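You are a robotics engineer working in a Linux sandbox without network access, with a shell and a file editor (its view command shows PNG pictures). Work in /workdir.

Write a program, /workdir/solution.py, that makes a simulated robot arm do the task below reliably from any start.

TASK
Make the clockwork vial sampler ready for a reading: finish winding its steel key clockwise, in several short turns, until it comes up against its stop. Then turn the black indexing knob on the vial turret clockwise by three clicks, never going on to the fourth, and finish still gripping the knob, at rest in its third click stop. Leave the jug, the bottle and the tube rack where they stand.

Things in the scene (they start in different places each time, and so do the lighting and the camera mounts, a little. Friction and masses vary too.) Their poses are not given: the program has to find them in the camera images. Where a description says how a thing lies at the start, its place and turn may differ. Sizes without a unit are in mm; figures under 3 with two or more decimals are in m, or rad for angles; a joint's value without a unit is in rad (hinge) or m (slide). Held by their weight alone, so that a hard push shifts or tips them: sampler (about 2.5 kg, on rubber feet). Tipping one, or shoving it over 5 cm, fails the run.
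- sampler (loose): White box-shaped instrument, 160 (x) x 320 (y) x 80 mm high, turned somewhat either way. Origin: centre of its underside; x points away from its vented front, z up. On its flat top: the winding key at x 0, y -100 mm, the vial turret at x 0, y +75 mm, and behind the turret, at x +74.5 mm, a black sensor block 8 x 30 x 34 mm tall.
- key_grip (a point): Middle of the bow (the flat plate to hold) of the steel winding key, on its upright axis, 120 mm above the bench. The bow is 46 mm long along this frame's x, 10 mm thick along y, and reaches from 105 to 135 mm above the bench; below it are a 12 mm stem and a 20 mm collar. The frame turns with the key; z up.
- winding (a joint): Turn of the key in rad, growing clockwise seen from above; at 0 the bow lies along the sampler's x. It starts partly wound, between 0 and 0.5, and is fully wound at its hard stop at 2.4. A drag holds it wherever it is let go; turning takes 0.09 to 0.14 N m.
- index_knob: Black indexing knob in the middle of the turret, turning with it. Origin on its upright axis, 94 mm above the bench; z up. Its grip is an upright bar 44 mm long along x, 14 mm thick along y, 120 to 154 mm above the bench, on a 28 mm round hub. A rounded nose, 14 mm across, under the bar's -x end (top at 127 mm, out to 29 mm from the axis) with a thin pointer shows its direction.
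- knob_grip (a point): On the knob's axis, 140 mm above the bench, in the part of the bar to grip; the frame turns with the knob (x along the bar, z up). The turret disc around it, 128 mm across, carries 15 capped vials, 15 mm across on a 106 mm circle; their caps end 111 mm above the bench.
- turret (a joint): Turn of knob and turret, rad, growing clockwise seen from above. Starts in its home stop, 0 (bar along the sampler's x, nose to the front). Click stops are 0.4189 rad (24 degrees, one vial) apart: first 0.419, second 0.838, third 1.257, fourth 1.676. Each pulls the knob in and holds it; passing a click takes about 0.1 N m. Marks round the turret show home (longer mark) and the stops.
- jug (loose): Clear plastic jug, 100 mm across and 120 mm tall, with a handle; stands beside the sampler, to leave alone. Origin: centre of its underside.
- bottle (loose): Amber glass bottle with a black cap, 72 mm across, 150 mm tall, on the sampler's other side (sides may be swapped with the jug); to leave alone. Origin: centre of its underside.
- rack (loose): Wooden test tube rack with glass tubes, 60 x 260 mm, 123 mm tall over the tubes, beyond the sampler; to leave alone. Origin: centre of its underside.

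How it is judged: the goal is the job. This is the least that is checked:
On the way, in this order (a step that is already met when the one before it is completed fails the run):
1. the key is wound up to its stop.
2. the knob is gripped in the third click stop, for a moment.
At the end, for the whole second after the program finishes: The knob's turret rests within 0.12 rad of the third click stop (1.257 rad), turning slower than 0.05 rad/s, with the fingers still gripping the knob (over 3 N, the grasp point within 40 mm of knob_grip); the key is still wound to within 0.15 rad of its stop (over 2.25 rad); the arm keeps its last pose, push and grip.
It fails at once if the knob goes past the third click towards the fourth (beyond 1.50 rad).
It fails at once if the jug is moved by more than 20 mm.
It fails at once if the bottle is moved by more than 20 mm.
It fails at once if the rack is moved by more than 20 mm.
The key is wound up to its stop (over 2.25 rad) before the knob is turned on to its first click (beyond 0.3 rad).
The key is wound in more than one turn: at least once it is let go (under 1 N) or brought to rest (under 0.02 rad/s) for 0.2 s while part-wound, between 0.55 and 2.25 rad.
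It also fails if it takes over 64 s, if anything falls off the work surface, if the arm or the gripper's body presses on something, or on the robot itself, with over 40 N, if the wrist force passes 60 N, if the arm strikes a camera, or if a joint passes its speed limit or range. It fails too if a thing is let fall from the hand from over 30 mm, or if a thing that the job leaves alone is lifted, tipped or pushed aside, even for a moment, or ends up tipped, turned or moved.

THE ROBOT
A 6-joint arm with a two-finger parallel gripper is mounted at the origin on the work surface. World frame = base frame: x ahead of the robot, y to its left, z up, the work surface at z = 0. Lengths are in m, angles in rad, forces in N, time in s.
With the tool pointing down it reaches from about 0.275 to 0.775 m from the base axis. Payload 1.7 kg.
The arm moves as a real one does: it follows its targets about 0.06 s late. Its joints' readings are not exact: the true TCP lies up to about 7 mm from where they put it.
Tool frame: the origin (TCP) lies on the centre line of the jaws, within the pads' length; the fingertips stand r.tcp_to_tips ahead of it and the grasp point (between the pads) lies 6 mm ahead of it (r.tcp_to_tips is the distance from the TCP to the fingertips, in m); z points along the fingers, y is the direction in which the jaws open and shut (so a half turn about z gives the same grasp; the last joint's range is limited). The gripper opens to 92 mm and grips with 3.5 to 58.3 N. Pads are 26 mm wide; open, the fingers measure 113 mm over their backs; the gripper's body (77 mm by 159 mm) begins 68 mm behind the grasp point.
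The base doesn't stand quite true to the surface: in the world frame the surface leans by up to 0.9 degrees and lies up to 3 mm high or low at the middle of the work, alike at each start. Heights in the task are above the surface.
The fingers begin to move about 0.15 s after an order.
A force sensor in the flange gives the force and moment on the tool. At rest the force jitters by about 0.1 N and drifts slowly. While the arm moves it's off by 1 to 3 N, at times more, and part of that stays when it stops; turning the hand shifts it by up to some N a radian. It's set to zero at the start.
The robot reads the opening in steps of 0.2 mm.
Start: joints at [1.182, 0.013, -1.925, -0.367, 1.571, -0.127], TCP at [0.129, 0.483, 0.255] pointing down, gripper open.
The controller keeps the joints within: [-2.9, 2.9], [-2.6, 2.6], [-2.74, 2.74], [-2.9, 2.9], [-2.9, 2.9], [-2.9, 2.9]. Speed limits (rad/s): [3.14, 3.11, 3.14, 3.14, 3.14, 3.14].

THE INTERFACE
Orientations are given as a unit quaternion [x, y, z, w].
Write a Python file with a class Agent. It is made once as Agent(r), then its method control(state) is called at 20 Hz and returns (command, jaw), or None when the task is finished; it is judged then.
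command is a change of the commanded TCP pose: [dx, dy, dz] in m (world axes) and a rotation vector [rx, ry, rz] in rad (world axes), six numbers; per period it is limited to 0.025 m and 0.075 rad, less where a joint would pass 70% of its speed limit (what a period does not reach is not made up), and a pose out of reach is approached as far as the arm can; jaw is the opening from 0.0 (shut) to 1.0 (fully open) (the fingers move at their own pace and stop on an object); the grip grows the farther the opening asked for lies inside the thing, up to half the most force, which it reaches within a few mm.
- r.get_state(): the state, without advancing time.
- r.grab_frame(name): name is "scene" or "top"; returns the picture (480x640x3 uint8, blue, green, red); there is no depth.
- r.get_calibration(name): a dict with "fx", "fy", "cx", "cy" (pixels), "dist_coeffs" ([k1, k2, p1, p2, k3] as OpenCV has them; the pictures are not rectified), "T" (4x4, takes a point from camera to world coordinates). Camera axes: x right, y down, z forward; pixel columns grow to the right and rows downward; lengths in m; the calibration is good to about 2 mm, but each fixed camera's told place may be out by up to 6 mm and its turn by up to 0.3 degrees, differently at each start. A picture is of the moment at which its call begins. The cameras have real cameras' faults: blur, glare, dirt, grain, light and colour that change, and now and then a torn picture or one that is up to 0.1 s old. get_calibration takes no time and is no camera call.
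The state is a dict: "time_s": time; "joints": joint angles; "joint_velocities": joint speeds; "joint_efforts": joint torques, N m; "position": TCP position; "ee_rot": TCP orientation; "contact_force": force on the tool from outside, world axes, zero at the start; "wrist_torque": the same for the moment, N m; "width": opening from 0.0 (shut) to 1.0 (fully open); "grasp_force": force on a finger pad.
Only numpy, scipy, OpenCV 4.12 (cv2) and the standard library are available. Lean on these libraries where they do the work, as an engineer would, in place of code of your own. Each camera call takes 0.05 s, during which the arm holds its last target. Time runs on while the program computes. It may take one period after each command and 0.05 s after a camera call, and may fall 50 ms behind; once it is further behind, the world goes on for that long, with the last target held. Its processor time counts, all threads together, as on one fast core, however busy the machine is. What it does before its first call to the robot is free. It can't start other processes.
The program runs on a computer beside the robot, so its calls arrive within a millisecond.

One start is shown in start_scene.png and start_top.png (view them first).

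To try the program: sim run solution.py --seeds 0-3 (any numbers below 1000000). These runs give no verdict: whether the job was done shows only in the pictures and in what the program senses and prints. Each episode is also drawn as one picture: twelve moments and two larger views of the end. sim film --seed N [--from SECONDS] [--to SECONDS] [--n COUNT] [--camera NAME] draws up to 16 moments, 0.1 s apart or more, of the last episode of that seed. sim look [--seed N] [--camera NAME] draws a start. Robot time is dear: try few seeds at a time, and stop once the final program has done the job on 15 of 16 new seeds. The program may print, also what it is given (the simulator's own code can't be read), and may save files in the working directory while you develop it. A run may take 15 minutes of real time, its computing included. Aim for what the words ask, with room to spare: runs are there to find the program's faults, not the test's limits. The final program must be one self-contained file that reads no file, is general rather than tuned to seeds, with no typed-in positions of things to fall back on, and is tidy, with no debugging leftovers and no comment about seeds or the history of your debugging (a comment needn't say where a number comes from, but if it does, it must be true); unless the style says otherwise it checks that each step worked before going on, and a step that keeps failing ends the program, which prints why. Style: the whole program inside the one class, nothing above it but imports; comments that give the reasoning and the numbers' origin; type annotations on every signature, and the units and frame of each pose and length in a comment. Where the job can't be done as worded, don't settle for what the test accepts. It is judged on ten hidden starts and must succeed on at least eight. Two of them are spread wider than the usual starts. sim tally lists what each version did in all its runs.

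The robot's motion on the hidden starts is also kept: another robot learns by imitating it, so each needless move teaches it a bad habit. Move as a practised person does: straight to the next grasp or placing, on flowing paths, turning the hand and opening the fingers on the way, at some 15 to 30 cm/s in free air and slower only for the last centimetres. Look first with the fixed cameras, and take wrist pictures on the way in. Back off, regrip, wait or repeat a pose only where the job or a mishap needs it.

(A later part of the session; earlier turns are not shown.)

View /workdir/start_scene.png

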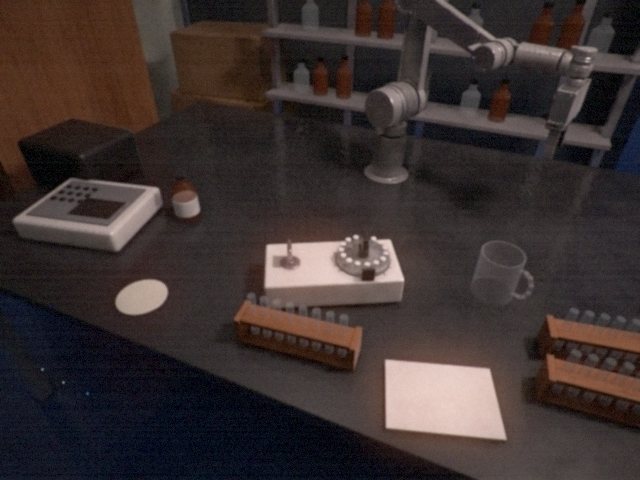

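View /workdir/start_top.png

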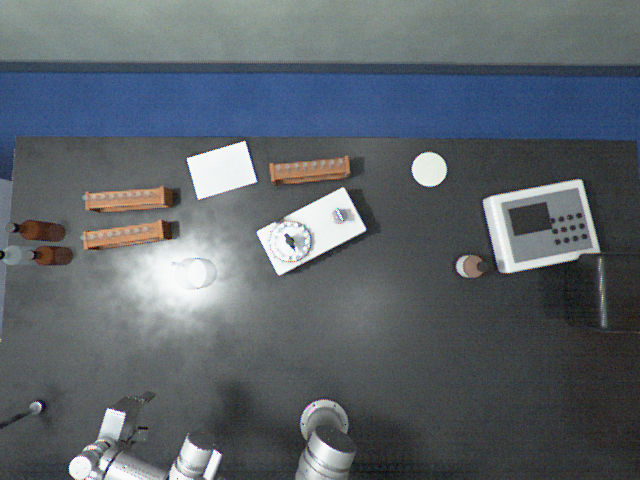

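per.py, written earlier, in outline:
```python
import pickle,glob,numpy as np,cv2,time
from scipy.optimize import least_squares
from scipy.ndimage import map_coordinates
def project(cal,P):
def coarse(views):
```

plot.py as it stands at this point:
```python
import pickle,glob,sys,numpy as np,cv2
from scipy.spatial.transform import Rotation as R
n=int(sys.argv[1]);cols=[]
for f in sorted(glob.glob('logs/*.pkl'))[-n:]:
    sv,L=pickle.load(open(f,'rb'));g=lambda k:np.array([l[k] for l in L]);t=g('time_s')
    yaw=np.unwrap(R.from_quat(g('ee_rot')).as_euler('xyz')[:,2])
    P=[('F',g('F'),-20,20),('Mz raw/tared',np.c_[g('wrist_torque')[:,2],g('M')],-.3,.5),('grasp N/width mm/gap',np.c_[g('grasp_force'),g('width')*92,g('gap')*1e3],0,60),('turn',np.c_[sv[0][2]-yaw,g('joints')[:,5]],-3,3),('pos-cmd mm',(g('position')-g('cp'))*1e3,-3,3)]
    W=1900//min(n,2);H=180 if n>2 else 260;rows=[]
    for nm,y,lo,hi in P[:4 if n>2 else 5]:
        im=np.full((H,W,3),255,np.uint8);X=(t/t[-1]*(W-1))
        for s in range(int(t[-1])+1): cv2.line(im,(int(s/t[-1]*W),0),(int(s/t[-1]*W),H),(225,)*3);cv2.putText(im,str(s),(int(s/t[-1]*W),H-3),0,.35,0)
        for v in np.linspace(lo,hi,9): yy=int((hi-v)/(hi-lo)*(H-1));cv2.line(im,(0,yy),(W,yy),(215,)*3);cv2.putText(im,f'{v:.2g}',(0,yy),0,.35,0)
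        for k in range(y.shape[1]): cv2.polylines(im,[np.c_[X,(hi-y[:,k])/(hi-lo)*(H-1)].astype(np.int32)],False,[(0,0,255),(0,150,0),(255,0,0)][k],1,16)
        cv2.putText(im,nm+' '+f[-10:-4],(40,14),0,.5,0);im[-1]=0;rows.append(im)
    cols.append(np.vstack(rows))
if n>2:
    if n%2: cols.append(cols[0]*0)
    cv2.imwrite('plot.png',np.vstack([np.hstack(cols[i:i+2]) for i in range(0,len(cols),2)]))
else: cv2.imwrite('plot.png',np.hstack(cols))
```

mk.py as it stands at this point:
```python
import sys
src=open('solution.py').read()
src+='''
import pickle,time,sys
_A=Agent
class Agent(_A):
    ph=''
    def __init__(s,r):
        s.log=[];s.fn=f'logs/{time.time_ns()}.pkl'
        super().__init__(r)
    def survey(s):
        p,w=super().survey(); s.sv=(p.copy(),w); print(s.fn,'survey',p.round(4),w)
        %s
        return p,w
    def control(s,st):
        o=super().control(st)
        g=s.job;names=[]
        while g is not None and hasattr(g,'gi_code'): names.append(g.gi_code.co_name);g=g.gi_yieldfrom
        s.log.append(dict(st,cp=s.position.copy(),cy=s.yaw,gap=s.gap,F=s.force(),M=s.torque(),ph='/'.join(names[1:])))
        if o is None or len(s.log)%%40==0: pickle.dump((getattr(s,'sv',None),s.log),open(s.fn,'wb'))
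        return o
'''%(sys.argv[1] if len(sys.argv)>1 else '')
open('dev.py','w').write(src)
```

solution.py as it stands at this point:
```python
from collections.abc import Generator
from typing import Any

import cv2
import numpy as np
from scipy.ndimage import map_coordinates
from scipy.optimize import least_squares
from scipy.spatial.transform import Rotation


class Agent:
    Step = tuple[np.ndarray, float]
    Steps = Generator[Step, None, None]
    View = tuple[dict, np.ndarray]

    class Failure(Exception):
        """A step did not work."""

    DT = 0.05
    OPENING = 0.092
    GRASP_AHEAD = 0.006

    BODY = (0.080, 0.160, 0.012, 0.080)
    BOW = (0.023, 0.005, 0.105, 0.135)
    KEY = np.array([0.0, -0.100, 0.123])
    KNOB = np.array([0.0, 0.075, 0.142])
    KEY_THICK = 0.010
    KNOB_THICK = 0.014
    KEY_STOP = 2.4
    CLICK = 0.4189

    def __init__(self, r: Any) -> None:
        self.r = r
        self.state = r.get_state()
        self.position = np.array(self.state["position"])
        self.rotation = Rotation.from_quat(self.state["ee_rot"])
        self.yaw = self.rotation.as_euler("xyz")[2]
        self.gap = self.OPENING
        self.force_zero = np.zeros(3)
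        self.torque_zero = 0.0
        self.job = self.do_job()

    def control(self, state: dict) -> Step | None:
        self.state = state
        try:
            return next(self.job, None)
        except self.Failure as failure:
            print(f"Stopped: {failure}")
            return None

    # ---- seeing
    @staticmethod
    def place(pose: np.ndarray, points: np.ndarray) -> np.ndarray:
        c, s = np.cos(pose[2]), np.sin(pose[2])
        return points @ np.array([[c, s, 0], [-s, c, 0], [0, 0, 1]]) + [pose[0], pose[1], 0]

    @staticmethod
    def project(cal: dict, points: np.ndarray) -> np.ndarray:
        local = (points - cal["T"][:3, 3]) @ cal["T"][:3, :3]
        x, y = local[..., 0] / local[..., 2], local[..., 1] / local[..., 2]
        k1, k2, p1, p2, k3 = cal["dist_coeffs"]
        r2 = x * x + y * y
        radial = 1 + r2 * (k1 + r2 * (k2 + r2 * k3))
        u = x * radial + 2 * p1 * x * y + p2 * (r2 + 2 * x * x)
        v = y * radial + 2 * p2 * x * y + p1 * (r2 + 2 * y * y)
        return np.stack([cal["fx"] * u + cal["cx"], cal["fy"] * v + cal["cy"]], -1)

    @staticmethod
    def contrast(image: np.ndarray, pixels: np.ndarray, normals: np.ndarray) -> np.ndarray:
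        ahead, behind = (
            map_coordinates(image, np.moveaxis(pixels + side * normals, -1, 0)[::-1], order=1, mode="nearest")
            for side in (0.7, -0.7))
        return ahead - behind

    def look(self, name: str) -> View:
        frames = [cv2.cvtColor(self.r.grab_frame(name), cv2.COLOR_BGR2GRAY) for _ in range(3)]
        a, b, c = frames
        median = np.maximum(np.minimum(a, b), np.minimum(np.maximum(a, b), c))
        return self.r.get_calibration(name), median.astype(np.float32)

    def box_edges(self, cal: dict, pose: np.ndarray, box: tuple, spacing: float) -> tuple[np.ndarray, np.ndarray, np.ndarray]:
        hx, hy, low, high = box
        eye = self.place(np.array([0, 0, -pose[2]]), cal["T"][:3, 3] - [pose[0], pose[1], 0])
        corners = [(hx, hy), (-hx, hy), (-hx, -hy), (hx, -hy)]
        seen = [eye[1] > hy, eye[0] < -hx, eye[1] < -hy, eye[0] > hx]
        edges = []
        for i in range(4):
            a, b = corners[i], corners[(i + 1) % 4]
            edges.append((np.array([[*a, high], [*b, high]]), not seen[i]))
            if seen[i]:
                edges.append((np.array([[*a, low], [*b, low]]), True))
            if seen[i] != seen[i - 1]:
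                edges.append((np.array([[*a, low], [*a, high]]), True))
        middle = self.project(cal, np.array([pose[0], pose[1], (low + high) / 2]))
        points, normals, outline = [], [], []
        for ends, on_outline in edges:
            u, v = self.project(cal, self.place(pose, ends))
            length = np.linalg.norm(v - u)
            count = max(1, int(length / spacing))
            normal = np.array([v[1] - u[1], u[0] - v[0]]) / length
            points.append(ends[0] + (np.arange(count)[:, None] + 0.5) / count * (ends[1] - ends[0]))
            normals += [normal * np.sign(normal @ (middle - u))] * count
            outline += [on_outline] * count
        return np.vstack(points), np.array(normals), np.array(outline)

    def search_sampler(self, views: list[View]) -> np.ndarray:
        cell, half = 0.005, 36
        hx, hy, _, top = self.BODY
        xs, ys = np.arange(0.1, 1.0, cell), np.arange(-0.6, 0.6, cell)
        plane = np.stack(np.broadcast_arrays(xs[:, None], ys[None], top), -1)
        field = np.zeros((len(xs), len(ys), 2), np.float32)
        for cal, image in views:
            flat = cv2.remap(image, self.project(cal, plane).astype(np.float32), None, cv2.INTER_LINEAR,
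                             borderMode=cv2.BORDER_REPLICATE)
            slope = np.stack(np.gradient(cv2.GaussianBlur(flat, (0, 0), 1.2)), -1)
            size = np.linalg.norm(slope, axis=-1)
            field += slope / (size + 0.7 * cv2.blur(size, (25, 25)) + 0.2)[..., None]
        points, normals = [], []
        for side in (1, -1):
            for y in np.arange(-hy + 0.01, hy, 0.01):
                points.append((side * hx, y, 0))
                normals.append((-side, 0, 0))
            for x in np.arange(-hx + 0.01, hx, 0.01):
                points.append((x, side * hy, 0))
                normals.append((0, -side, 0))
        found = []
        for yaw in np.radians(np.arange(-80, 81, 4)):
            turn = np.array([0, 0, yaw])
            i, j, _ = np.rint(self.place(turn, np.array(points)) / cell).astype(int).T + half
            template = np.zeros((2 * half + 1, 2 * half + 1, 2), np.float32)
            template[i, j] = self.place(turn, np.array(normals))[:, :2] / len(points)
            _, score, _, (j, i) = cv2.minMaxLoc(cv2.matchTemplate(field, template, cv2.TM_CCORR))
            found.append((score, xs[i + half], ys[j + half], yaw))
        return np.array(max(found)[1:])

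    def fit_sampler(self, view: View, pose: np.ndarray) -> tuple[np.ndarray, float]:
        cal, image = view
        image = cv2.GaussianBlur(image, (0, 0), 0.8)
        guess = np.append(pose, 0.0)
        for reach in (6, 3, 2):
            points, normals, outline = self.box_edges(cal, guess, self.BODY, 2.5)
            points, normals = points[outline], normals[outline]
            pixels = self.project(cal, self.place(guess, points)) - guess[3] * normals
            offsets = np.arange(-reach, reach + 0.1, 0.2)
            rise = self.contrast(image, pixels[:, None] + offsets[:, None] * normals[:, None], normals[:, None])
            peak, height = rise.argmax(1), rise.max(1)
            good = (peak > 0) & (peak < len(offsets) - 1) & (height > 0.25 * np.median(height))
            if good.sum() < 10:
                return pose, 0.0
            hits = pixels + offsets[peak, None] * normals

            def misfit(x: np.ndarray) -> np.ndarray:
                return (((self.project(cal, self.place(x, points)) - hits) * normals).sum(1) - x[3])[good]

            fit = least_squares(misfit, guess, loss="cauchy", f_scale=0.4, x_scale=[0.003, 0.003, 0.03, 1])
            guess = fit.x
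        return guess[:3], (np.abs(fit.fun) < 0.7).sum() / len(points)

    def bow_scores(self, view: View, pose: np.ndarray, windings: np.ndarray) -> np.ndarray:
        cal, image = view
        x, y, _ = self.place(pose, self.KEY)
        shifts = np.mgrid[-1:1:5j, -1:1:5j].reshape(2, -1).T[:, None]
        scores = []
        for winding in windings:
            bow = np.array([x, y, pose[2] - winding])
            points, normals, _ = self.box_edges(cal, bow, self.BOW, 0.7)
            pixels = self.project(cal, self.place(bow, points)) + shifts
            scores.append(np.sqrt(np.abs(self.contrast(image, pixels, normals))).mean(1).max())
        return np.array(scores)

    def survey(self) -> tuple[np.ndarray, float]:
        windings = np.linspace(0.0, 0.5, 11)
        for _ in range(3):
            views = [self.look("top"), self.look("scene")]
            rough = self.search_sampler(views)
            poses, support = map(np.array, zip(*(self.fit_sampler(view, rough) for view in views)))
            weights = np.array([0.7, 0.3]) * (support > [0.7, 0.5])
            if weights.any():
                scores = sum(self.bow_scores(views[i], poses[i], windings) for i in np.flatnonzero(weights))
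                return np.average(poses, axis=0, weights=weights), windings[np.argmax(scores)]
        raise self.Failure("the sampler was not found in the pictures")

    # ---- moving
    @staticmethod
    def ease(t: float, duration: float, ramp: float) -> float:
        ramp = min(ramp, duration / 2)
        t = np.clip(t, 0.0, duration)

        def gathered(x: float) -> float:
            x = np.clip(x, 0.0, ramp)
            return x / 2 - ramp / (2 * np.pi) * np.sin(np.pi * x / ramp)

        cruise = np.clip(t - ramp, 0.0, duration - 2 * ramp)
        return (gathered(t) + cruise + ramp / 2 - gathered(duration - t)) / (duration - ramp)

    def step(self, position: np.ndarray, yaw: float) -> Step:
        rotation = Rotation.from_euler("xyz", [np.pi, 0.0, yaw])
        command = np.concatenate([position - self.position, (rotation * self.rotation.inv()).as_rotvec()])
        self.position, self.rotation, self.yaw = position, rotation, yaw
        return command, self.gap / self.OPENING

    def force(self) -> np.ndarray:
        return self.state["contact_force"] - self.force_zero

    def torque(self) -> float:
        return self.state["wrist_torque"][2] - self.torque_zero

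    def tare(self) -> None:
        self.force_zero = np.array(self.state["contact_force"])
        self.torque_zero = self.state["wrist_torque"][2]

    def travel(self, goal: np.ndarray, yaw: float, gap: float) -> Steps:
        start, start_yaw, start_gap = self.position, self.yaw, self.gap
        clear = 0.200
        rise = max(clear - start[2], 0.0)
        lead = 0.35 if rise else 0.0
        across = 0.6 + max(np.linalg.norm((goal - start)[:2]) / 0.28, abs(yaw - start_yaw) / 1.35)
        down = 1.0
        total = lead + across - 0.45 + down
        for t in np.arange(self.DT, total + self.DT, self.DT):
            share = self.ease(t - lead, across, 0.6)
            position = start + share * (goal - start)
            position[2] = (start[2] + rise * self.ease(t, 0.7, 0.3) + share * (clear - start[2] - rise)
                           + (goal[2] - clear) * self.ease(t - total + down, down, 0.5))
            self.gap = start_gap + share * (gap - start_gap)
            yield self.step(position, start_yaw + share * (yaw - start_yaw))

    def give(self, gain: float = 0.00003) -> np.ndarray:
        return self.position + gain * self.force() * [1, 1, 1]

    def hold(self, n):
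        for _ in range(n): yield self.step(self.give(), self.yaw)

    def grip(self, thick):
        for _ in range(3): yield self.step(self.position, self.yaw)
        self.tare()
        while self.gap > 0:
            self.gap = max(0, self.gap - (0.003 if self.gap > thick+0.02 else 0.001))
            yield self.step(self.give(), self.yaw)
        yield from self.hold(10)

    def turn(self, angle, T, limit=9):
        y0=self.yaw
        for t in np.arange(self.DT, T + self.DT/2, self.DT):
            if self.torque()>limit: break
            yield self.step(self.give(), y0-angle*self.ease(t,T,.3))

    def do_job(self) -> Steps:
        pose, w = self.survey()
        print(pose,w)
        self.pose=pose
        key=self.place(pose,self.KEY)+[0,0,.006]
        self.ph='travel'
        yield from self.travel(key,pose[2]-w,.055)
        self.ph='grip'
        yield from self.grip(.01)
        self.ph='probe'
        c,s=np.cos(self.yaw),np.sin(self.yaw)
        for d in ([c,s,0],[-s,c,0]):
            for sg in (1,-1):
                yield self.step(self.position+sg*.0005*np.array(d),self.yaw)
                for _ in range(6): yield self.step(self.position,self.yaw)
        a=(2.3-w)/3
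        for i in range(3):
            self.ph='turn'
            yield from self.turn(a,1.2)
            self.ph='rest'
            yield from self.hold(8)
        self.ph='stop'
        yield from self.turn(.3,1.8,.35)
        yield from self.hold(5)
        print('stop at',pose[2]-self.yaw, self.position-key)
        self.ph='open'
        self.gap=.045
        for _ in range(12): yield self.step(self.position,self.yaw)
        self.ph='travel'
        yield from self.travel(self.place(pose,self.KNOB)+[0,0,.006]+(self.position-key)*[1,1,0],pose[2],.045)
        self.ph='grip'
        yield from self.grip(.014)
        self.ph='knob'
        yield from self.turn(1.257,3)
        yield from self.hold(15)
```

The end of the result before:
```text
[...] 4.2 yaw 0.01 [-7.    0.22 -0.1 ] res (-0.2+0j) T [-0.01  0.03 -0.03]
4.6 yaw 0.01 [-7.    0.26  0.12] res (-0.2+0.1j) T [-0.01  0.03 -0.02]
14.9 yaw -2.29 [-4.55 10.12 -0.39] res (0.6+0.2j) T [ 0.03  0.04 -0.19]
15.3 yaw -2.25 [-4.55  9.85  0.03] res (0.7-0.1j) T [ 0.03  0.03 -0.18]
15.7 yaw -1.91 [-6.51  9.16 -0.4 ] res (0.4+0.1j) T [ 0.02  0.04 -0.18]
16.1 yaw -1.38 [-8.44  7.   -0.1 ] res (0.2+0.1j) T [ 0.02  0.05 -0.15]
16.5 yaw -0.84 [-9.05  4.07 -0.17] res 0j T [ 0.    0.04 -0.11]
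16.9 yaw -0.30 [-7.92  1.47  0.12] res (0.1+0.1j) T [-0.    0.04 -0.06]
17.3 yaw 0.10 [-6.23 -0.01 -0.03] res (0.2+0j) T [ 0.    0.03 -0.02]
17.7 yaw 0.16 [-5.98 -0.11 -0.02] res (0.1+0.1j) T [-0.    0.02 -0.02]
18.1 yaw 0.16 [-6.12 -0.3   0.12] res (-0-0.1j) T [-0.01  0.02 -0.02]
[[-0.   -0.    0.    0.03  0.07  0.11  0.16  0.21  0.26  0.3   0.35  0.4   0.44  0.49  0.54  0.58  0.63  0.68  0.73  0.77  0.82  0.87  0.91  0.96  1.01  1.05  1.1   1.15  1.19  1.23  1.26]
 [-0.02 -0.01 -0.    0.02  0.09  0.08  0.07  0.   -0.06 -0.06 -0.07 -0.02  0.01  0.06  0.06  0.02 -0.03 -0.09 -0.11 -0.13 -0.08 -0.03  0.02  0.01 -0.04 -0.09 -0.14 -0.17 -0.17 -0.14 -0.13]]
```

```bash
cd /workdir; cat > solution.py <<'E'
from collections.abc import Generator
from typing import Any

import cv2
import numpy as np
from scipy.ndimage import map_coordinates
from scipy.optimize import least_squares
from scipy.spatial.transform import Rotation


class Agent:
    """Winds the sampler's key to its stop, then turns its knob on by three clicks.

    The fixed cameras place the sampler only to about a centimetre, and some 7 N slide it
    over the bench. So the rest is done by feel: the hand gives way to side forces, the
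    key's stop is found by torque, and the clicks are checked by their torque ripple.

    Units are m, rad, N and s. Positions are in the world frame unless a comment says
    otherwise. A "pose" is (x, y, yaw) in the world frame of something standing on the
    bench. Yaw grows anticlockwise seen from above, so turning clockwise lowers it. The
    hand always points down; its yaw is that of tool x, which lies along the gripped part.
    """

    Step = tuple[np.ndarray, float]  # one period's (TCP change in m and rad, world axes; jaw 0..1)
    Steps = Generator[Step, None, None]
    View = tuple[dict, np.ndarray]  # a camera's calibration and a grey picture

    class Failure(Exception):
        """A step of the job did not work; the text says why."""

    # The robot, from its description.
    DT = 0.05  # s, control period
    OPENING = 0.092  # m, jaws fully open
    GRASP_AHEAD = 0.006  # m from the TCP to the grasp point, along the fingers
    WRIST_RANGE = 2.9  # rad either way, last joint

    # The sampler, from the task. Boxes are (half x, half y, bottom z, top z) in m, own frame.
    BODY = (0.080, 0.160, 0.012, 0.080)  # bottom: where the white wall appears to end in pictures
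    BOW = (0.023, 0.005, 0.105, 0.135)
    # Grasp points in m, sampler frame. They are 2 to 3 mm above the task's grip points, which
    # keeps the fingertips clear of collar and hub even if the arm is 10 mm low.
    KEY = np.array([0.0, -0.100, 0.123])
    KNOB = np.array([0.0, 0.075, 0.142])
    KEY_THICKNESS = 0.010  # m
    KNOB_THICKNESS = 0.014  # m
    KEY_STOP = 2.4  # rad clockwise from the sampler's x
    CLICK = 0.4189  # rad
    CLICKS = 3

    KEY_TURNS = 3  # short turns of about 40 degrees each
    CLEAR_HEIGHT = 0.195  # m, TCP: fingertips over 20 mm above knob (154 mm) and bottle (150 mm)
    WIDE_GAP = 0.060  # m: 25 mm each side of the bow, about twice the cameras' and arm's errors
    NARROW_GAP = 0.040  # m: enough once the key has shown where the sampler is
    TWIST_STIFFNESS = 10.0  # N m/rad of the closed grip, measured against the key's stop

    def __init__(self, r: Any) -> None:
        self.r = r
        self.state = r.get_state()
        # The commanded TCP pose (m, rad, world frame) and jaw gap (m).
        self.position = np.array(self.state["position"])
        self.rotation = Rotation.from_quat(self.state["ee_rot"])
        self.yaw = float(self.rotation.as_euler("xyz")[2])
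        self.gap = self.OPENING
        # The start pose leaves both cameras a free view, should a second look be needed.
        self.lookout = (self.position, self.yaw)
        self.sampler = np.zeros(3)  # pose, set by survey()
        self.winding = 0.0  # rad clockwise, the key's turn at the start, set by survey()
        self.off_axis = 0.0  # m along tool x, from the gripped part's axis to the TCP
        self.free_readings: list[tuple[float, complex]] = []  # (yaw, Fx + i Fy) with nothing touched
        self.bias = np.zeros(2, complex)  # N, see fit_bias()
        self.job = self.do_job()

    def control(self, state: dict) -> Step | None:
        self.state = state
        try:
            # Nothing in this job needs more than 10 N; the force sensor's bias can add 20 N.
            if np.linalg.norm(state["contact_force"]) > 40.0:
                raise self.Failure("the hand has run into something")
            return next(self.job, None)
        except self.Failure as failure:
            print(f"Stopped: {failure}.")
            return None

    # ------------------------------------------------------------------ the job

    def do_job(self) -> Steps:
        self.survey()
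        yield from self.take_hold("key", self.WIDE_GAP)
        yield from self.wind_key()
        yield from self.let_go(self.NARROW_GAP)
        yield from self.take_hold("knob", self.NARROW_GAP)
        yield from self.index_knob()
        print("Done: the key is at its stop and the knob is held in its third click.")

    def take_hold(self, name: str, gap: float) -> Steps:
        """Grips the key or the knob, coming down with the jaws `gap` (m) apart."""
        for attempt in range(3):
            if attempt:
                print(f"Missed the {name}; looking again.")
                gap = self.OPENING
                yield from self.let_go(gap)
                yield from self.travel(*self.lookout, gap)
                self.survey()
            if name == "key":
                point, thickness, first, last = self.KEY, self.KEY_THICKNESS, self.winding, self.KEY_STOP
            else:
                point, thickness, first, last = self.KNOB, self.KNOB_THICKNESS, 0.0, self.CLICKS * self.CLICK
            goal = self.place(self.sampler, point) + [0.0, 0.0, self.GRASP_AHEAD]
            yaw = self.choose_yaw(goal, self.sampler[2] - first, last - first + 0.1)
            yield from self.travel(goal, yaw, gap)
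            yield from self.close_on(thickness)
            if self.holds(thickness):
                return
        raise self.Failure(f"the {name} could not be gripped in three tries")

    def wind_key(self) -> Steps:
        """Winds in short turns with a rest after each; the last one creeps into the stop."""
        start = self.yaw
        sweep = self.KEY_STOP - self.winding
        for i in range(1, self.KEY_TURNS):
            yield from self.turn(start - sweep * i / self.KEY_TURNS, 0.8, self.KEY_THICKNESS, [])
            yield from self.come_to_rest(0.35)  # the task counts a rest from 0.2 s

        # The pads have squared the bow to the hand, so the stop is due within the error of
        # the sampler's yaw. Creep from 0.08 rad before it; at 0.25 rad/s the arm's lag adds
        # about 0.25 N m, well under what the grip (29 N x 26 mm) can carry.
        due = start - sweep
        trace: list[tuple[float, float]] = []
        for step in self.turn(due - 0.2, 0.8, self.KEY_THICKNESS, trace, creep_from=due + 0.08):
            yaw, torque = trace[-1]
            # The torque's zero wanders as the hand turns, so compare with the drag just before.
            drag = [m for y, m in trace if 0.04 < y - yaw < 0.2]
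            if yaw < due + 0.2 and drag and torque - np.median(drag) > 0.15:
                break
            yield step
        else:
            raise self.Failure("the key's stop was not felt where it should be")

        # The key is a gauge: its axis and its stop give the sampler's pose as the arm itself
        # measures it, free of camera error and after any sliding.
        twist = (torque - np.median(drag) + 0.12) / self.TWIST_STIFFNESS  # 0.12 N m: typical drag
        correction = yaw + twist - due
        if abs(correction) > 0.15:
            raise self.Failure("the key jammed away from its stop")
        self.sampler[2] += correction
        axis = self.state["position"] - self.off_axis * self.tool_axes(yaw)[0]
        self.sampler[:2] += (axis - self.place(self.sampler, self.KEY))[:2]

    def index_knob(self) -> Steps:
        """Turns through three clicks in one sweep and settles in the third."""
        home = self.yaw
        sweep = self.CLICKS * self.CLICK
        trace: list[tuple[float, float]] = []
        yield from self.turn(home - sweep, 0.55, self.KNOB_THICKNESS, trace)

        # The torque is a wave with one period per click, rising through its mean in each click
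        # stop, on top of friction and the sensor's drift. Its phase says where the stops lie.
        yaws, torques = np.array(trace).T
        turned = home - yaws
        moving = (turned > 0.08) & (turned < sweep - 0.03)
        phase = 2 * np.pi * turned[moving] / self.CLICK
        terms = np.column_stack([np.sin(phase), np.cos(phase), phase, np.ones_like(phase)])
        sine, cosine, _, _ = np.linalg.lstsq(terms, torques[moving], rcond=None)[0]
        short = np.arctan2(-cosine, sine) * self.CLICK / (2 * np.pi)  # rad still to go
        if np.hypot(sine, cosine) < 0.03:  # a third of the measured ripple
            raise self.Failure("the knob's clicks were not felt")
        if abs(short) > 0.15:
            raise self.Failure("the knob's clicks were not where they should be")
        if abs(short) > 0.04:  # a third of the task's tolerance
            yield from self.turn(self.yaw - short, 0.25, self.KNOB_THICKNESS, [])
        yield from self.come_to_rest(0.25)
        if not self.holds(self.KNOB_THICKNESS):
            raise self.Failure("the knob slipped from the fingers")

    # ------------------------------------------------------------------ moving in free air

    def step(self, position: np.ndarray, yaw: float) -> Step:
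        """The command that takes the TCP's target to `position` (m) and `yaw` (rad), world frame."""
        rotation = Rotation.from_euler("xyz", [np.pi, 0.0, yaw])
        command = np.concatenate([position - self.position, (rotation * self.rotation.inv()).as_rotvec()])
        self.position, self.rotation, self.yaw = position, rotation, yaw
        return command, self.gap / self.OPENING

    def measured_yaw(self) -> float:
        """The hand's yaw by the joint readings, unwrapped to lie near the commanded one."""
        return self.yaw + (Rotation.from_quat(self.state["ee_rot"]) * self.rotation.inv()).as_rotvec()[2]

    @staticmethod
    def tool_axes(yaw: float) -> np.ndarray:
        """Rows: unit vectors (world frame) along the pads and, a quarter turn anticlockwise, across them."""
        return np.array([[np.cos(yaw), np.sin(yaw), 0.0], [-np.sin(yaw), np.cos(yaw), 0.0]])

    @staticmethod
    def ease(t: float, duration: float, ramp: float) -> float:
        """Share done at time t of a move that speeds up and slows down over `ramp` (all in s)."""
        t = np.clip(t, 0.0, duration)
        ends = np.clip([t, duration - t], 0.0, ramp)
        gained, left = ends / 2 - ramp / (2 * np.pi) * np.sin(np.pi * ends / ramp)
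        cruised = np.clip(t - ramp, 0.0, duration - 2 * ramp)
        return (gained + cruised + ramp / 2 - left) / (duration - ramp)

    def choose_yaw(self, goal: np.ndarray, yaw: float, sweep: float) -> float:
        """Of the half-turn twins of `yaw`, the nearest that lets the wrist turn `sweep` (rad)
        clockwise with the TCP at `goal` (m, world frame)."""
        # Pointing down, last joint = base joint - yaw + constant. The TCP lies a fixed distance
        # beside the plane in which the arm swings, which gives the base joint at the goal.
        base, wrist = self.state["joints"][[0, 5]]
        beside = self.state["position"] @ self.tool_axes(base)[1]
        new_base = np.arctan2(goal[1], goal[0]) - np.arcsin(beside / np.hypot(goal[0], goal[1]))
        yaws = yaw + np.pi * np.arange(-2, 3)
        wrists = wrist + (new_base - base) - (yaws - self.measured_yaw())
        room = self.WRIST_RANGE - np.maximum(-wrists, wrists + sweep)
        fitting = yaws[room >= min(0.1, room.max())]
        return fitting[np.argmin(np.abs(fitting - self.yaw))]

    def travel(self, goal: np.ndarray, yaw: float, gap: float) -> Steps:
        """One flowing move up, across and down to the TCP position `goal` (m, world frame),
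        turning to `yaw` and setting the jaws to `gap` (m) on the way."""
        start, start_yaw, start_gap = self.position, self.yaw, self.gap
        rise = max(self.CLEAR_HEIGHT - start[2], 0.0)
        # The three parts overlap, but the fingers move only upright while beside a part.
        lead = 0.35 if rise else 0.0
        # 0.28 m/s across; 1.4 rad/s is just under the controller's 0.075 rad a period.
        across = 0.6 + max(np.linalg.norm((goal - start)[:2]) / 0.28, abs(yaw - start_yaw) / 1.4, 0.6)
        down = 1.0
        total = lead + across - 0.5 + down
        for t in np.arange(self.DT, total + self.DT, self.DT):
            share = self.ease(t - lead, across, 0.6)
            position = start + share * (goal - start)
            position[:2] *= max(1.0, 0.30 / np.hypot(*position[:2]))  # the reach begins at 0.275 m
            position[2] = (start[2] + rise * self.ease(t, 0.7, 0.3)
                           + share * (self.CLEAR_HEIGHT - start[2] - rise)
                           + (goal[2] - self.CLEAR_HEIGHT) * self.ease(t - total + down, down, 0.5))
            self.gap = start_gap + share * (gap - start_gap)
            if t > lead:
                self.free_readings.append((self.measured_yaw(), complex(*self.state["contact_force"][:2])))
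            yield self.step(position, start_yaw + share * (yaw - start_yaw))
        self.fit_bias()
        if np.linalg.norm(self.state["position"] - goal) > 0.01:
            raise self.Failure("the arm could not reach its goal")

    # ------------------------------------------------------------------ moving in contact

    def fit_bias(self) -> None:
        """The level force reading is off by a vector that turns with the hand (5 to 9 N were
        measured) plus a fixed one. Both follow from the readings taken in free air."""
        yaws, forces = map(np.array, zip(*self.free_readings))
        terms = np.column_stack([np.exp(1j * yaws), np.ones_like(yaws)])
        self.bias = np.linalg.lstsq(terms, forces, rcond=None)[0]

    def force(self) -> np.ndarray:
        """Force on the hand without the sensor's bias, N, world axes."""
        bias = self.bias @ [np.exp(1j * self.measured_yaw()), 1.0]
        return self.state["contact_force"] - [bias.real, bias.imag, 0.0]

    def give(self) -> np.ndarray:
        """This period's shift of the TCP (m, world axes) that gives way to the force on it."""
        # Measured stiffness of the arm: about 12 N/mm outwards, and 3 N/mm sideways at 0.6 m,
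        # where only the base joint resists, so it goes with 1 / reach^2. The gains (m/N) take
        # off a third of the force a period, which the arm's lag allows without ringing.
        reach = np.hypot(*self.position[:2])
        axes = np.vstack([self.tool_axes(np.arctan2(self.position[1], self.position[0])), [0.0, 0.0, 1.0]])
        gains = np.array([3e-5, 1e-4 * (reach / 0.6) ** 2, 1.5e-5])
        noise = np.array([0.8, 0.8, 2.0])  # N, ignored
        force = axes @ self.force()
        return (gains * (force - np.clip(force, -noise, noise))) @ axes

    def width(self) -> float:
        """The measured gap between the pads, m."""
        return self.state["width"] * self.OPENING

    def holds(self, thickness: float) -> bool:
        """Whether the pads press (at half the full 29 N or more) flat on a part `thickness` (m) thick."""
        return self.state["grasp_force"] > 14.0 and abs(self.width() - thickness) < 0.003

    def close_on(self, thickness: float) -> Steps:
        """Closes on a part `thickness` (m) thick, centring the hand on it instead of dragging it."""
        across = self.tool_axes(self.yaw)[1]
        dodge = 0.0  # m still to move across the pads
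        self.off_axis = 0.0
        for _ in range(60):
            if self.holds(thickness):
                break
            slack = self.width() - thickness
            self.gap = max(0.0, self.gap - (0.004 if self.gap > thickness + 0.03 else 0.0015))
            push = self.force() @ across
            if not dodge and abs(push) > 2.0 and slack > 0.002:
                # One pad touches early, so the part lies half the slack off centre; a little
                # less if it stands askew and meets the pad's edge.
                dodge = np.sign(push) * (slack - 0.002) / 2
            shift = np.clip(dodge, -0.0025, 0.0025)
            dodge -= shift
            yield self.step(self.position + shift * across + self.give(), self.yaw)
        self.gap = 0.0

    def turn(self, goal: float, top_speed: float, thickness: float, trace: list[tuple[float, float]],
             creep_from: float | None = None) -> Steps:
        """Turns the gripped part (`thickness` in m) about its own axis to the hand yaw `goal`, at up
        to `top_speed` (rad/s) and slowly from the yaw `creep_from` on. Each period it adds the
        measured (yaw, torque about world z in N m) to `trace`."""
        acceleration, creep, speed = 2.5, 0.25, 0.0  # rad/s^2, rad/s, rad/s
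        while abs(goal - self.yaw) > 1e-6:
            if not self.holds(thickness):
                raise self.Failure("the grip was lost or forced open while turning")
            trace.append((self.measured_yaw(), self.state["wrist_torque"][2]))
            speed = min(speed + acceleration * self.DT, top_speed, np.sqrt(1.6 * acceleration * abs(goal - self.yaw)))
            if creep_from is not None:
                speed = min(speed, np.sqrt(creep ** 2 + 2 * acceleration * max(self.yaw - creep_from, 0.0)))
            change = np.clip(goal - self.yaw, -speed * self.DT, speed * self.DT)
            # A grip off the middle of the part must circle its axis. Having to give way across
            # the pads while turning shows how far off it is; the offset is learnt from that.
            along, across = self.tool_axes(self.yaw)
            give = self.give()
            self.off_axis += 50.0 * change * (give @ across)
            circling = self.off_axis * (self.tool_axes(self.yaw + change)[0] - along)
            yield self.step(self.position + circling + give, self.yaw + change)

    def come_to_rest(self, duration: float) -> Steps:
        """Holds on until the hand has turned slower than 0.01 rad/s over `duration` (s)."""
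        count = round(duration / self.DT) + 1
        yaws = []
        for _ in range(40):
            yaws.append(self.measured_yaw())
            if len(yaws) >= count and np.ptp(yaws[-count:]) < 0.01 * duration:
                return
            yield self.step(self.position, self.yaw)
        raise self.Failure("the hand did not come to rest")

    def let_go(self, gap: float) -> Steps:
        """Opens the jaws towards `gap` (m), until they are halfway and the hand may leave."""
        self.gap = gap
        for _ in range(20):
            if self.width() > gap / 2:
                return
            yield self.step(self.position, self.yaw)
        raise self.Failure("the fingers did not open")

    # ------------------------------------------------------------------ seeing

    def survey(self) -> None:
        """Finds the sampler's pose and the key's turn with both fixed cameras."""
        windings = np.linspace(0.0, 0.5, 11)  # rad, the range the key starts in
        for _ in range(3):
            views = [self.look("top"), self.look("scene")]
            rough = self.search_sampler(views)
            poses, support = map(np.array, zip(*(self.fit_sampler(view, rough) for view in views)))
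            # The slanting view turns its mounting error into a larger error on the bench, so it
            # counts less; the rack may also hide part of the outline from it.
            weights = np.array([0.7, 0.3]) * (support > [0.7, 0.5])
            if weights.any():
                scores = sum(self.bow_scores(views[i], poses[i], windings) for i in np.flatnonzero(weights))
                self.sampler = np.average(poses, axis=0, weights=weights)
                self.winding = windings[np.argmax(scores)]
                return
        raise self.Failure("the sampler was not found in the pictures")

    def look(self, name: str) -> View:
        """The median of three pictures, which drops a torn one and some of the grain."""
        frames = [cv2.cvtColor(self.r.grab_frame(name), cv2.COLOR_BGR2GRAY) for _ in range(3)]
        return self.r.get_calibration(name), np.sort(frames, axis=0)[1].astype(np.float32)

    @staticmethod
    def place(pose: np.ndarray, points: np.ndarray) -> np.ndarray:
        """Takes points (m) from the frame of a thing at `pose` to the world frame."""
        c, s = np.cos(pose[2]), np.sin(pose[2])
        return points @ np.array([[c, s, 0], [-s, c, 0], [0, 0, 1]]) + [pose[0], pose[1], 0]

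    @staticmethod
    def project(cal: dict, points: np.ndarray) -> np.ndarray:
        """Pixels (column, row) of points (m, world frame)."""
        local = (points - cal["T"][:3, 3]) @ cal["T"][:3, :3]
        matrix = np.array([[cal["fx"], 0, cal["cx"]], [0, cal["fy"], cal["cy"]], [0, 0, 1]])
        pixels, _ = cv2.projectPoints(local.reshape(-1, 3), np.zeros(3), np.zeros(3), matrix, cal["dist_coeffs"])
        return pixels.reshape(*points.shape[:-1], 2)

    @staticmethod
    def contrast(image: np.ndarray, pixels: np.ndarray, normals: np.ndarray) -> np.ndarray:
        """The rise in brightness at `pixels` in the direction of the unit `normals`."""
        ahead, behind = (
            map_coordinates(image, np.moveaxis(pixels + side * normals, -1, 0)[::-1], order=1, mode="nearest")
            for side in (0.7, -0.7))
        return ahead - behind

    def box_edges(self, cal: dict, pose: np.ndarray, box: tuple[float, ...],
                  spacing: float) -> tuple[np.ndarray, np.ndarray, np.ndarray]:
        """Points (m, box frame) every `spacing` pixels on the visible edges of a box at `pose`,
        their inward normals in the picture, and whether each lies on the box's outline."""
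        hx, hy, low, high = box
        eye = self.place(np.array([0, 0, -pose[2]]), cal["T"][:3, 3] - [pose[0], pose[1], 0])  # m, box frame
        corners = [(hx, hy), (-hx, hy), (-hx, -hy), (hx, -hy)]
        seen = [eye[1] > hy, eye[0] < -hx, eye[1] < -hy, eye[0] > hx]  # the wall after each corner
        edges = []
        for i in range(4):
            a, b = corners[i], corners[(i + 1) % 4]
            edges.append((np.array([[*a, high], [*b, high]]), not seen[i]))
            if seen[i]:
                edges.append((np.array([[*a, low], [*b, low]]), True))
            if seen[i] != seen[i - 1]:
                edges.append((np.array([[*a, low], [*a, high]]), True))
        middle = self.project(cal, np.array([pose[0], pose[1], (low + high) / 2]))
        points, normals, outline = [], [], []
        for ends, on_outline in edges:
            u, v = self.project(cal, self.place(pose, ends))
            length = np.linalg.norm(v - u)
            count = max(1, int(length / spacing))
            normal = np.array([v[1] - u[1], u[0] - v[0]]) / length
            points.append(ends[0] + (np.arange(count)[:, None] + 0.5) / count * (ends[1] - ends[0]))
            normals += [normal * np.sign(normal @ (middle - u))] * count
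            outline += [on_outline] * count
        return np.vstack(points), np.array(normals), np.array(outline)

    def search_sampler(self, views: list[View]) -> np.ndarray:
        """The sampler's rough pose: the best match of its bright top to both pictures' edges.

        Both pictures are laid onto the plane of that top, where only things of its height
        coincide; that tells it from paper and other white things on the bench."""
        cell, half = 0.005, 36  # m a cell; cells to cover half the top's diagonal
        hx, hy, _, top = self.BODY
        xs, ys = np.arange(0.1, 1.0, cell), np.arange(-0.6, 0.6, cell)  # m: the reach ahead of the arm
        plane = np.stack(np.broadcast_arrays(xs[:, None], ys[None], top), -1)
        field = np.zeros((len(xs), len(ys), 2), np.float32)
        for cal, image in views:
            flat = cv2.remap(image, self.project(cal, plane).astype(np.float32), None, cv2.INTER_LINEAR,
                             borderMode=cv2.BORDER_REPLICATE)
            slope = np.stack(np.gradient(cv2.GaussianBlur(flat, (0, 0), 1.2)), -1)
            size = np.linalg.norm(slope, axis=-1)
            # Scaled by the contrast nearby, an edge counts as much in glare or gloom.
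            field += slope / (size + 0.7 * cv2.blur(size, (25, 25)) + 0.2)[..., None]
        rim = [((side * hx, y, 0), (-side, 0, 0)) for side in (1, -1) for y in np.linspace(-hy, hy, 33)[1:-1]]
        rim += [((x, side * hy, 0), (0, -side, 0)) for side in (1, -1) for x in np.linspace(-hx, hx, 17)[1:-1]]
        points, normals = map(np.array, zip(*rim))
        found = []
        for yaw in np.radians(np.arange(-80, 81, 4)):  # its front faces the robot, more or less
            turn = np.array([0, 0, yaw])
            i, j, _ = np.rint(self.place(turn, points) / cell).astype(int).T + half
            template = np.zeros((2 * half + 1, 2 * half + 1, 2), np.float32)
            template[i, j] = self.place(turn, normals)[:, :2]
            _, score, _, (j, i) = cv2.minMaxLoc(cv2.matchTemplate(field, template, cv2.TM_CCORR))
            found.append((score, xs[i + half], ys[j + half], yaw))
        return np.array(max(found)[1:])

    def fit_sampler(self, view: View, pose: np.ndarray) -> tuple[np.ndarray, float]:
        """Refines `pose` on the sampler's outline in one picture; also gives the share of the
        outline that was found there."""
        cal, image = view
        image = cv2.GaussianBlur(image, (0, 0), 0.8)
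        guess = np.append(pose, 0.0)  # fourth unknown: pixels by which blur swells the outline
        for reach in (6, 3, 2):  # pixels searched either side of it
            points, normals, outline = self.box_edges(cal, guess, self.BODY, 2.5)
            points, normals = points[outline], normals[outline]
            pixels = self.project(cal, self.place(guess, points)) - guess[3] * normals
            offsets = np.arange(-reach, reach + 0.1, 0.2)
            rise = self.contrast(image, pixels[:, None] + offsets[:, None] * normals[:, None], normals[:, None])
            peak, height = rise.argmax(1), rise.max(1)
            good = (peak > 0) & (peak < len(offsets) - 1) & (height > 0.25 * np.median(height))
            if good.sum() < 10:
                return pose, 0.0
            hits = pixels + offsets[peak, None] * normals

            def misfit(x: np.ndarray) -> np.ndarray:
                return (((self.project(cal, self.place(x, points)) - hits) * normals).sum(1) - x[3])[good]

            fit = least_squares(misfit, guess, loss="cauchy", f_scale=0.4, x_scale=[0.003, 0.003, 0.03, 1])
            guess = fit.x
        return guess[:3], (np.abs(fit.fun) < 0.7).sum() / len(points)

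    def bow_scores(self, view: View, pose: np.ndarray, windings: np.ndarray) -> np.ndarray:
        """How well the bow's edges match a picture at each of `windings` (rad), the sampler being
        at `pose`. Steel may look light or dark, so only the size of the contrast counts."""
        cal, image = view
        x, y, _ = self.place(pose, self.KEY)
        shifts = np.mgrid[-1:1:5j, -1:1:5j].reshape(2, -1).T[:, None]  # pixels of play
        scores = []
        for winding in windings:
            bow = np.array([x, y, pose[2] - winding])
            points, normals, _ = self.box_edges(cal, bow, self.BOW, 0.7)
            pixels = self.project(cal, self.place(bow, points)) + shifts
            scores.append(np.sqrt(np.abs(self.contrast(image, pixels, normals))).mean(1).max())
        return np.array(scores)
E
cat > mk.py <<'E'
import sys
src=open('solution.py').read()
src=src.replace("        if np.hypot(sine, cosine) <","        print('ripple %.3f short %.3f off_axis %.1f'%(np.hypot(sine,cosine),short,self.off_axis*1e3))\n        if np.hypot(sine, cosine) <")
src=src.replace("        if abs(correction) >","        print('stop corr %.3f off_axis %.1f'%(correction,self.off_axis*1e3),'shift',((self.state['position'] - self.off_axis * self.tool_axes(yaw)[0]-self.place(self.sampler,self.KEY))*1e3).round(1))\n        if abs(correction) >")
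src+='''
import pickle,time,sys
_A=Agent
class Agent(_A):
    def __init__(s,r):
        s.log=[];s.fn=f'logs/{time.time_ns()}.pkl'
        super().__init__(r)
    def look(s,n):
        v=super().look(n);s.__dict__.setdefault('v'+n,v);return v
    def survey(s):
        super().survey(); s.sv=(s.sampler.copy(),s.winding); print(s.fn,'survey',s.sampler.round(4),round(s.winding,2))
        %s
    def control(s,st):
        o=super().control(st)
        g=s.job;names=[]
        while g is not None and hasattr(g,'gi_code'): names.append(g.gi_code.co_name);g=g.gi_yieldfrom
        s.log.append(dict(st,cp=s.position.copy(),cy=s.yaw,gap=s.gap,F=s.force(),M=s.off_axis*20,ph='/'.join(names[1:])))
        if o is None:
            pickle.dump((getattr(s,'sv',None),s.log),open(s.fn,'wb'))
            v=s.look('scene');a=s.fit_sampler(s.vscene,s.sv[0])[0];b=s.fit_sampler(v,a)
            print('moved mm/mrad',((b[0]-a)*1e3).round(1),round(b[1],2),'q6 max %%.2f'%%max(abs(l['joints'][5]) for l in s.log))
            pickle.dump((s.vscene,v,s.look('top'),b[0]),open(s.fn.replace('logs','ends'),'wb'))
        return o
'''%(sys.argv[1] if len(sys.argv)>1 else '')
open('dev.py','w').write(src)
E
mkdir -p ends; cat > off.py <<'E'
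from per import D
import solution,time,numpy as np
class R:
    def __init__(s,d): s.d=d;s.i=0
    def get_state(s): return s.d['state']
    def get_calibration(s,n): return s.d[n+'_cal']
    def grab_frame(s,n): s.i+=1;return s.d[n][s.i%5]
for d in D:
    a=solution.Agent(R(d));t=time.process_time();a.survey();t=time.process_time()-t
    v=[a.look('top'),a.look('scene')]
    print(a.sampler.round(3),round(a.winding,2),round(t,2),[round(a.fit_sampler(x,a.sampler)[1],2).item() for x in v],[(np.abs(a.search_sampler([x])-a.sampler)[:2].max()*1e3).round().item() for x in v])
E
python3 off.py; python3 mk.py; sim run dev.py --seeds 0-1; python3 plot.py 2
```

View /workdir/plot.png

```text
[ 0.424 -0.117 -0.374] 0.4 0.23 [0.98, 0.82] [6.0, 9.0]
[0.586 0.009 0.162] 0.15 0.21 [1.0, 0.79] [6.0, 9.0]
[0.446 0.06  0.327] 0.0 0.2 [1.0, 0.87] [1.0, 5.0]
[ 0.566 -0.018  0.077] 0.0 0.2 [0.97, 0.75] [3.0, 4.0]
[ 0.473 -0.018  0.076] 0.2 0.2 [0.97, 0.79] [2.0, 8.0]
[0.609 0.106 0.052] 0.2 0.2 [0.97, 0.54] [1.0, 1.0]
[ 0.428  0.025 -0.049] 0.3 0.2 [0.98, 0.76] [3.0, 7.0]
[ 0.56  -0.111 -0.479] 0.45 0.21 [0.99, 0.64] [1.0, 5.0]
[ 0.467 -0.035 -0.231] 0.0 0.2 [0.98, 0.74] [3.0, 2.0]
[0.631 0.094 0.749] 0.35 0.2 [0.97, 0.79] [1.0, 6.0]
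[ 0.502  0.051 -0.203] 0.15 0.2 [0.98, 0.82] [2.0, 4.0]
[0.547 0.162 0.327] 0.1 0.2 [0.97, 0.78] [3.0, 8.0]
[ 0.606 -0.075 -0.347] 0.0 0.2 [0.61, 0.58] [470.0, 5.0]
[0.5   0.111 0.383] 0.05 0.19 [0.97, 0.91] [4.0, 1.0]
[0.546 0.08  0.433] 0.25 0.19 [0.97, 0.84] [1.0, 4.0]
[ 0.503  0.138 -0.099] 0.2 0.2 [0.97, 0.77] [3.0, 7.0]
seed 0: ran (18.97 s, 0.17 s of it while the program computed)
  peaks (forces smoothed over 0.04 s; joint_speed as a share of its limit): {'wrist_N': 14.02, 'joint_speed': 0.37}
  printed:
    logs/1799214878911006069.pkl survey [ 0.424  -0.1169 -0.3738] 0.4
    stop corr 0.011 off_axis -0.5 shift [-2.5 -2.7  6.3]
    ripple 0.073 short 0.007 off_axis -3.7
    Done: the key is at its stop and the knob is held in its third click.
    moved mm/mrad [-0.   0.5 -1.2] 0.88 q6 max 2.16
seed 1: ran (19.33 s, 0.18 s of it while the program computed)
  peaks (forces smoothed over 0.04 s; joint_speed as a share of its limit): {'wrist_N': 9.47, 'joint_speed': 0.39}
  printed:
    logs/1799214878917030718.pkl survey [0.5856 0.0088 0.1626] 0.15
    stop corr 0.004 off_axis 2.2 shift [ -1.9 -11.    6.1]
    ripple 0.073 short 0.011 off_axis -3.8
    Done: the key is at its stop and the knob is held in its third click.
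    moved mm/mrad [-0.6  1.  -2.2] 0.81 q6 max 2.01
seed 0 drawn, picture: /workdir/pics/film_20_0.png
seed 1 drawn, picture: /workdir/pics/film_20_1.png
2 run
```

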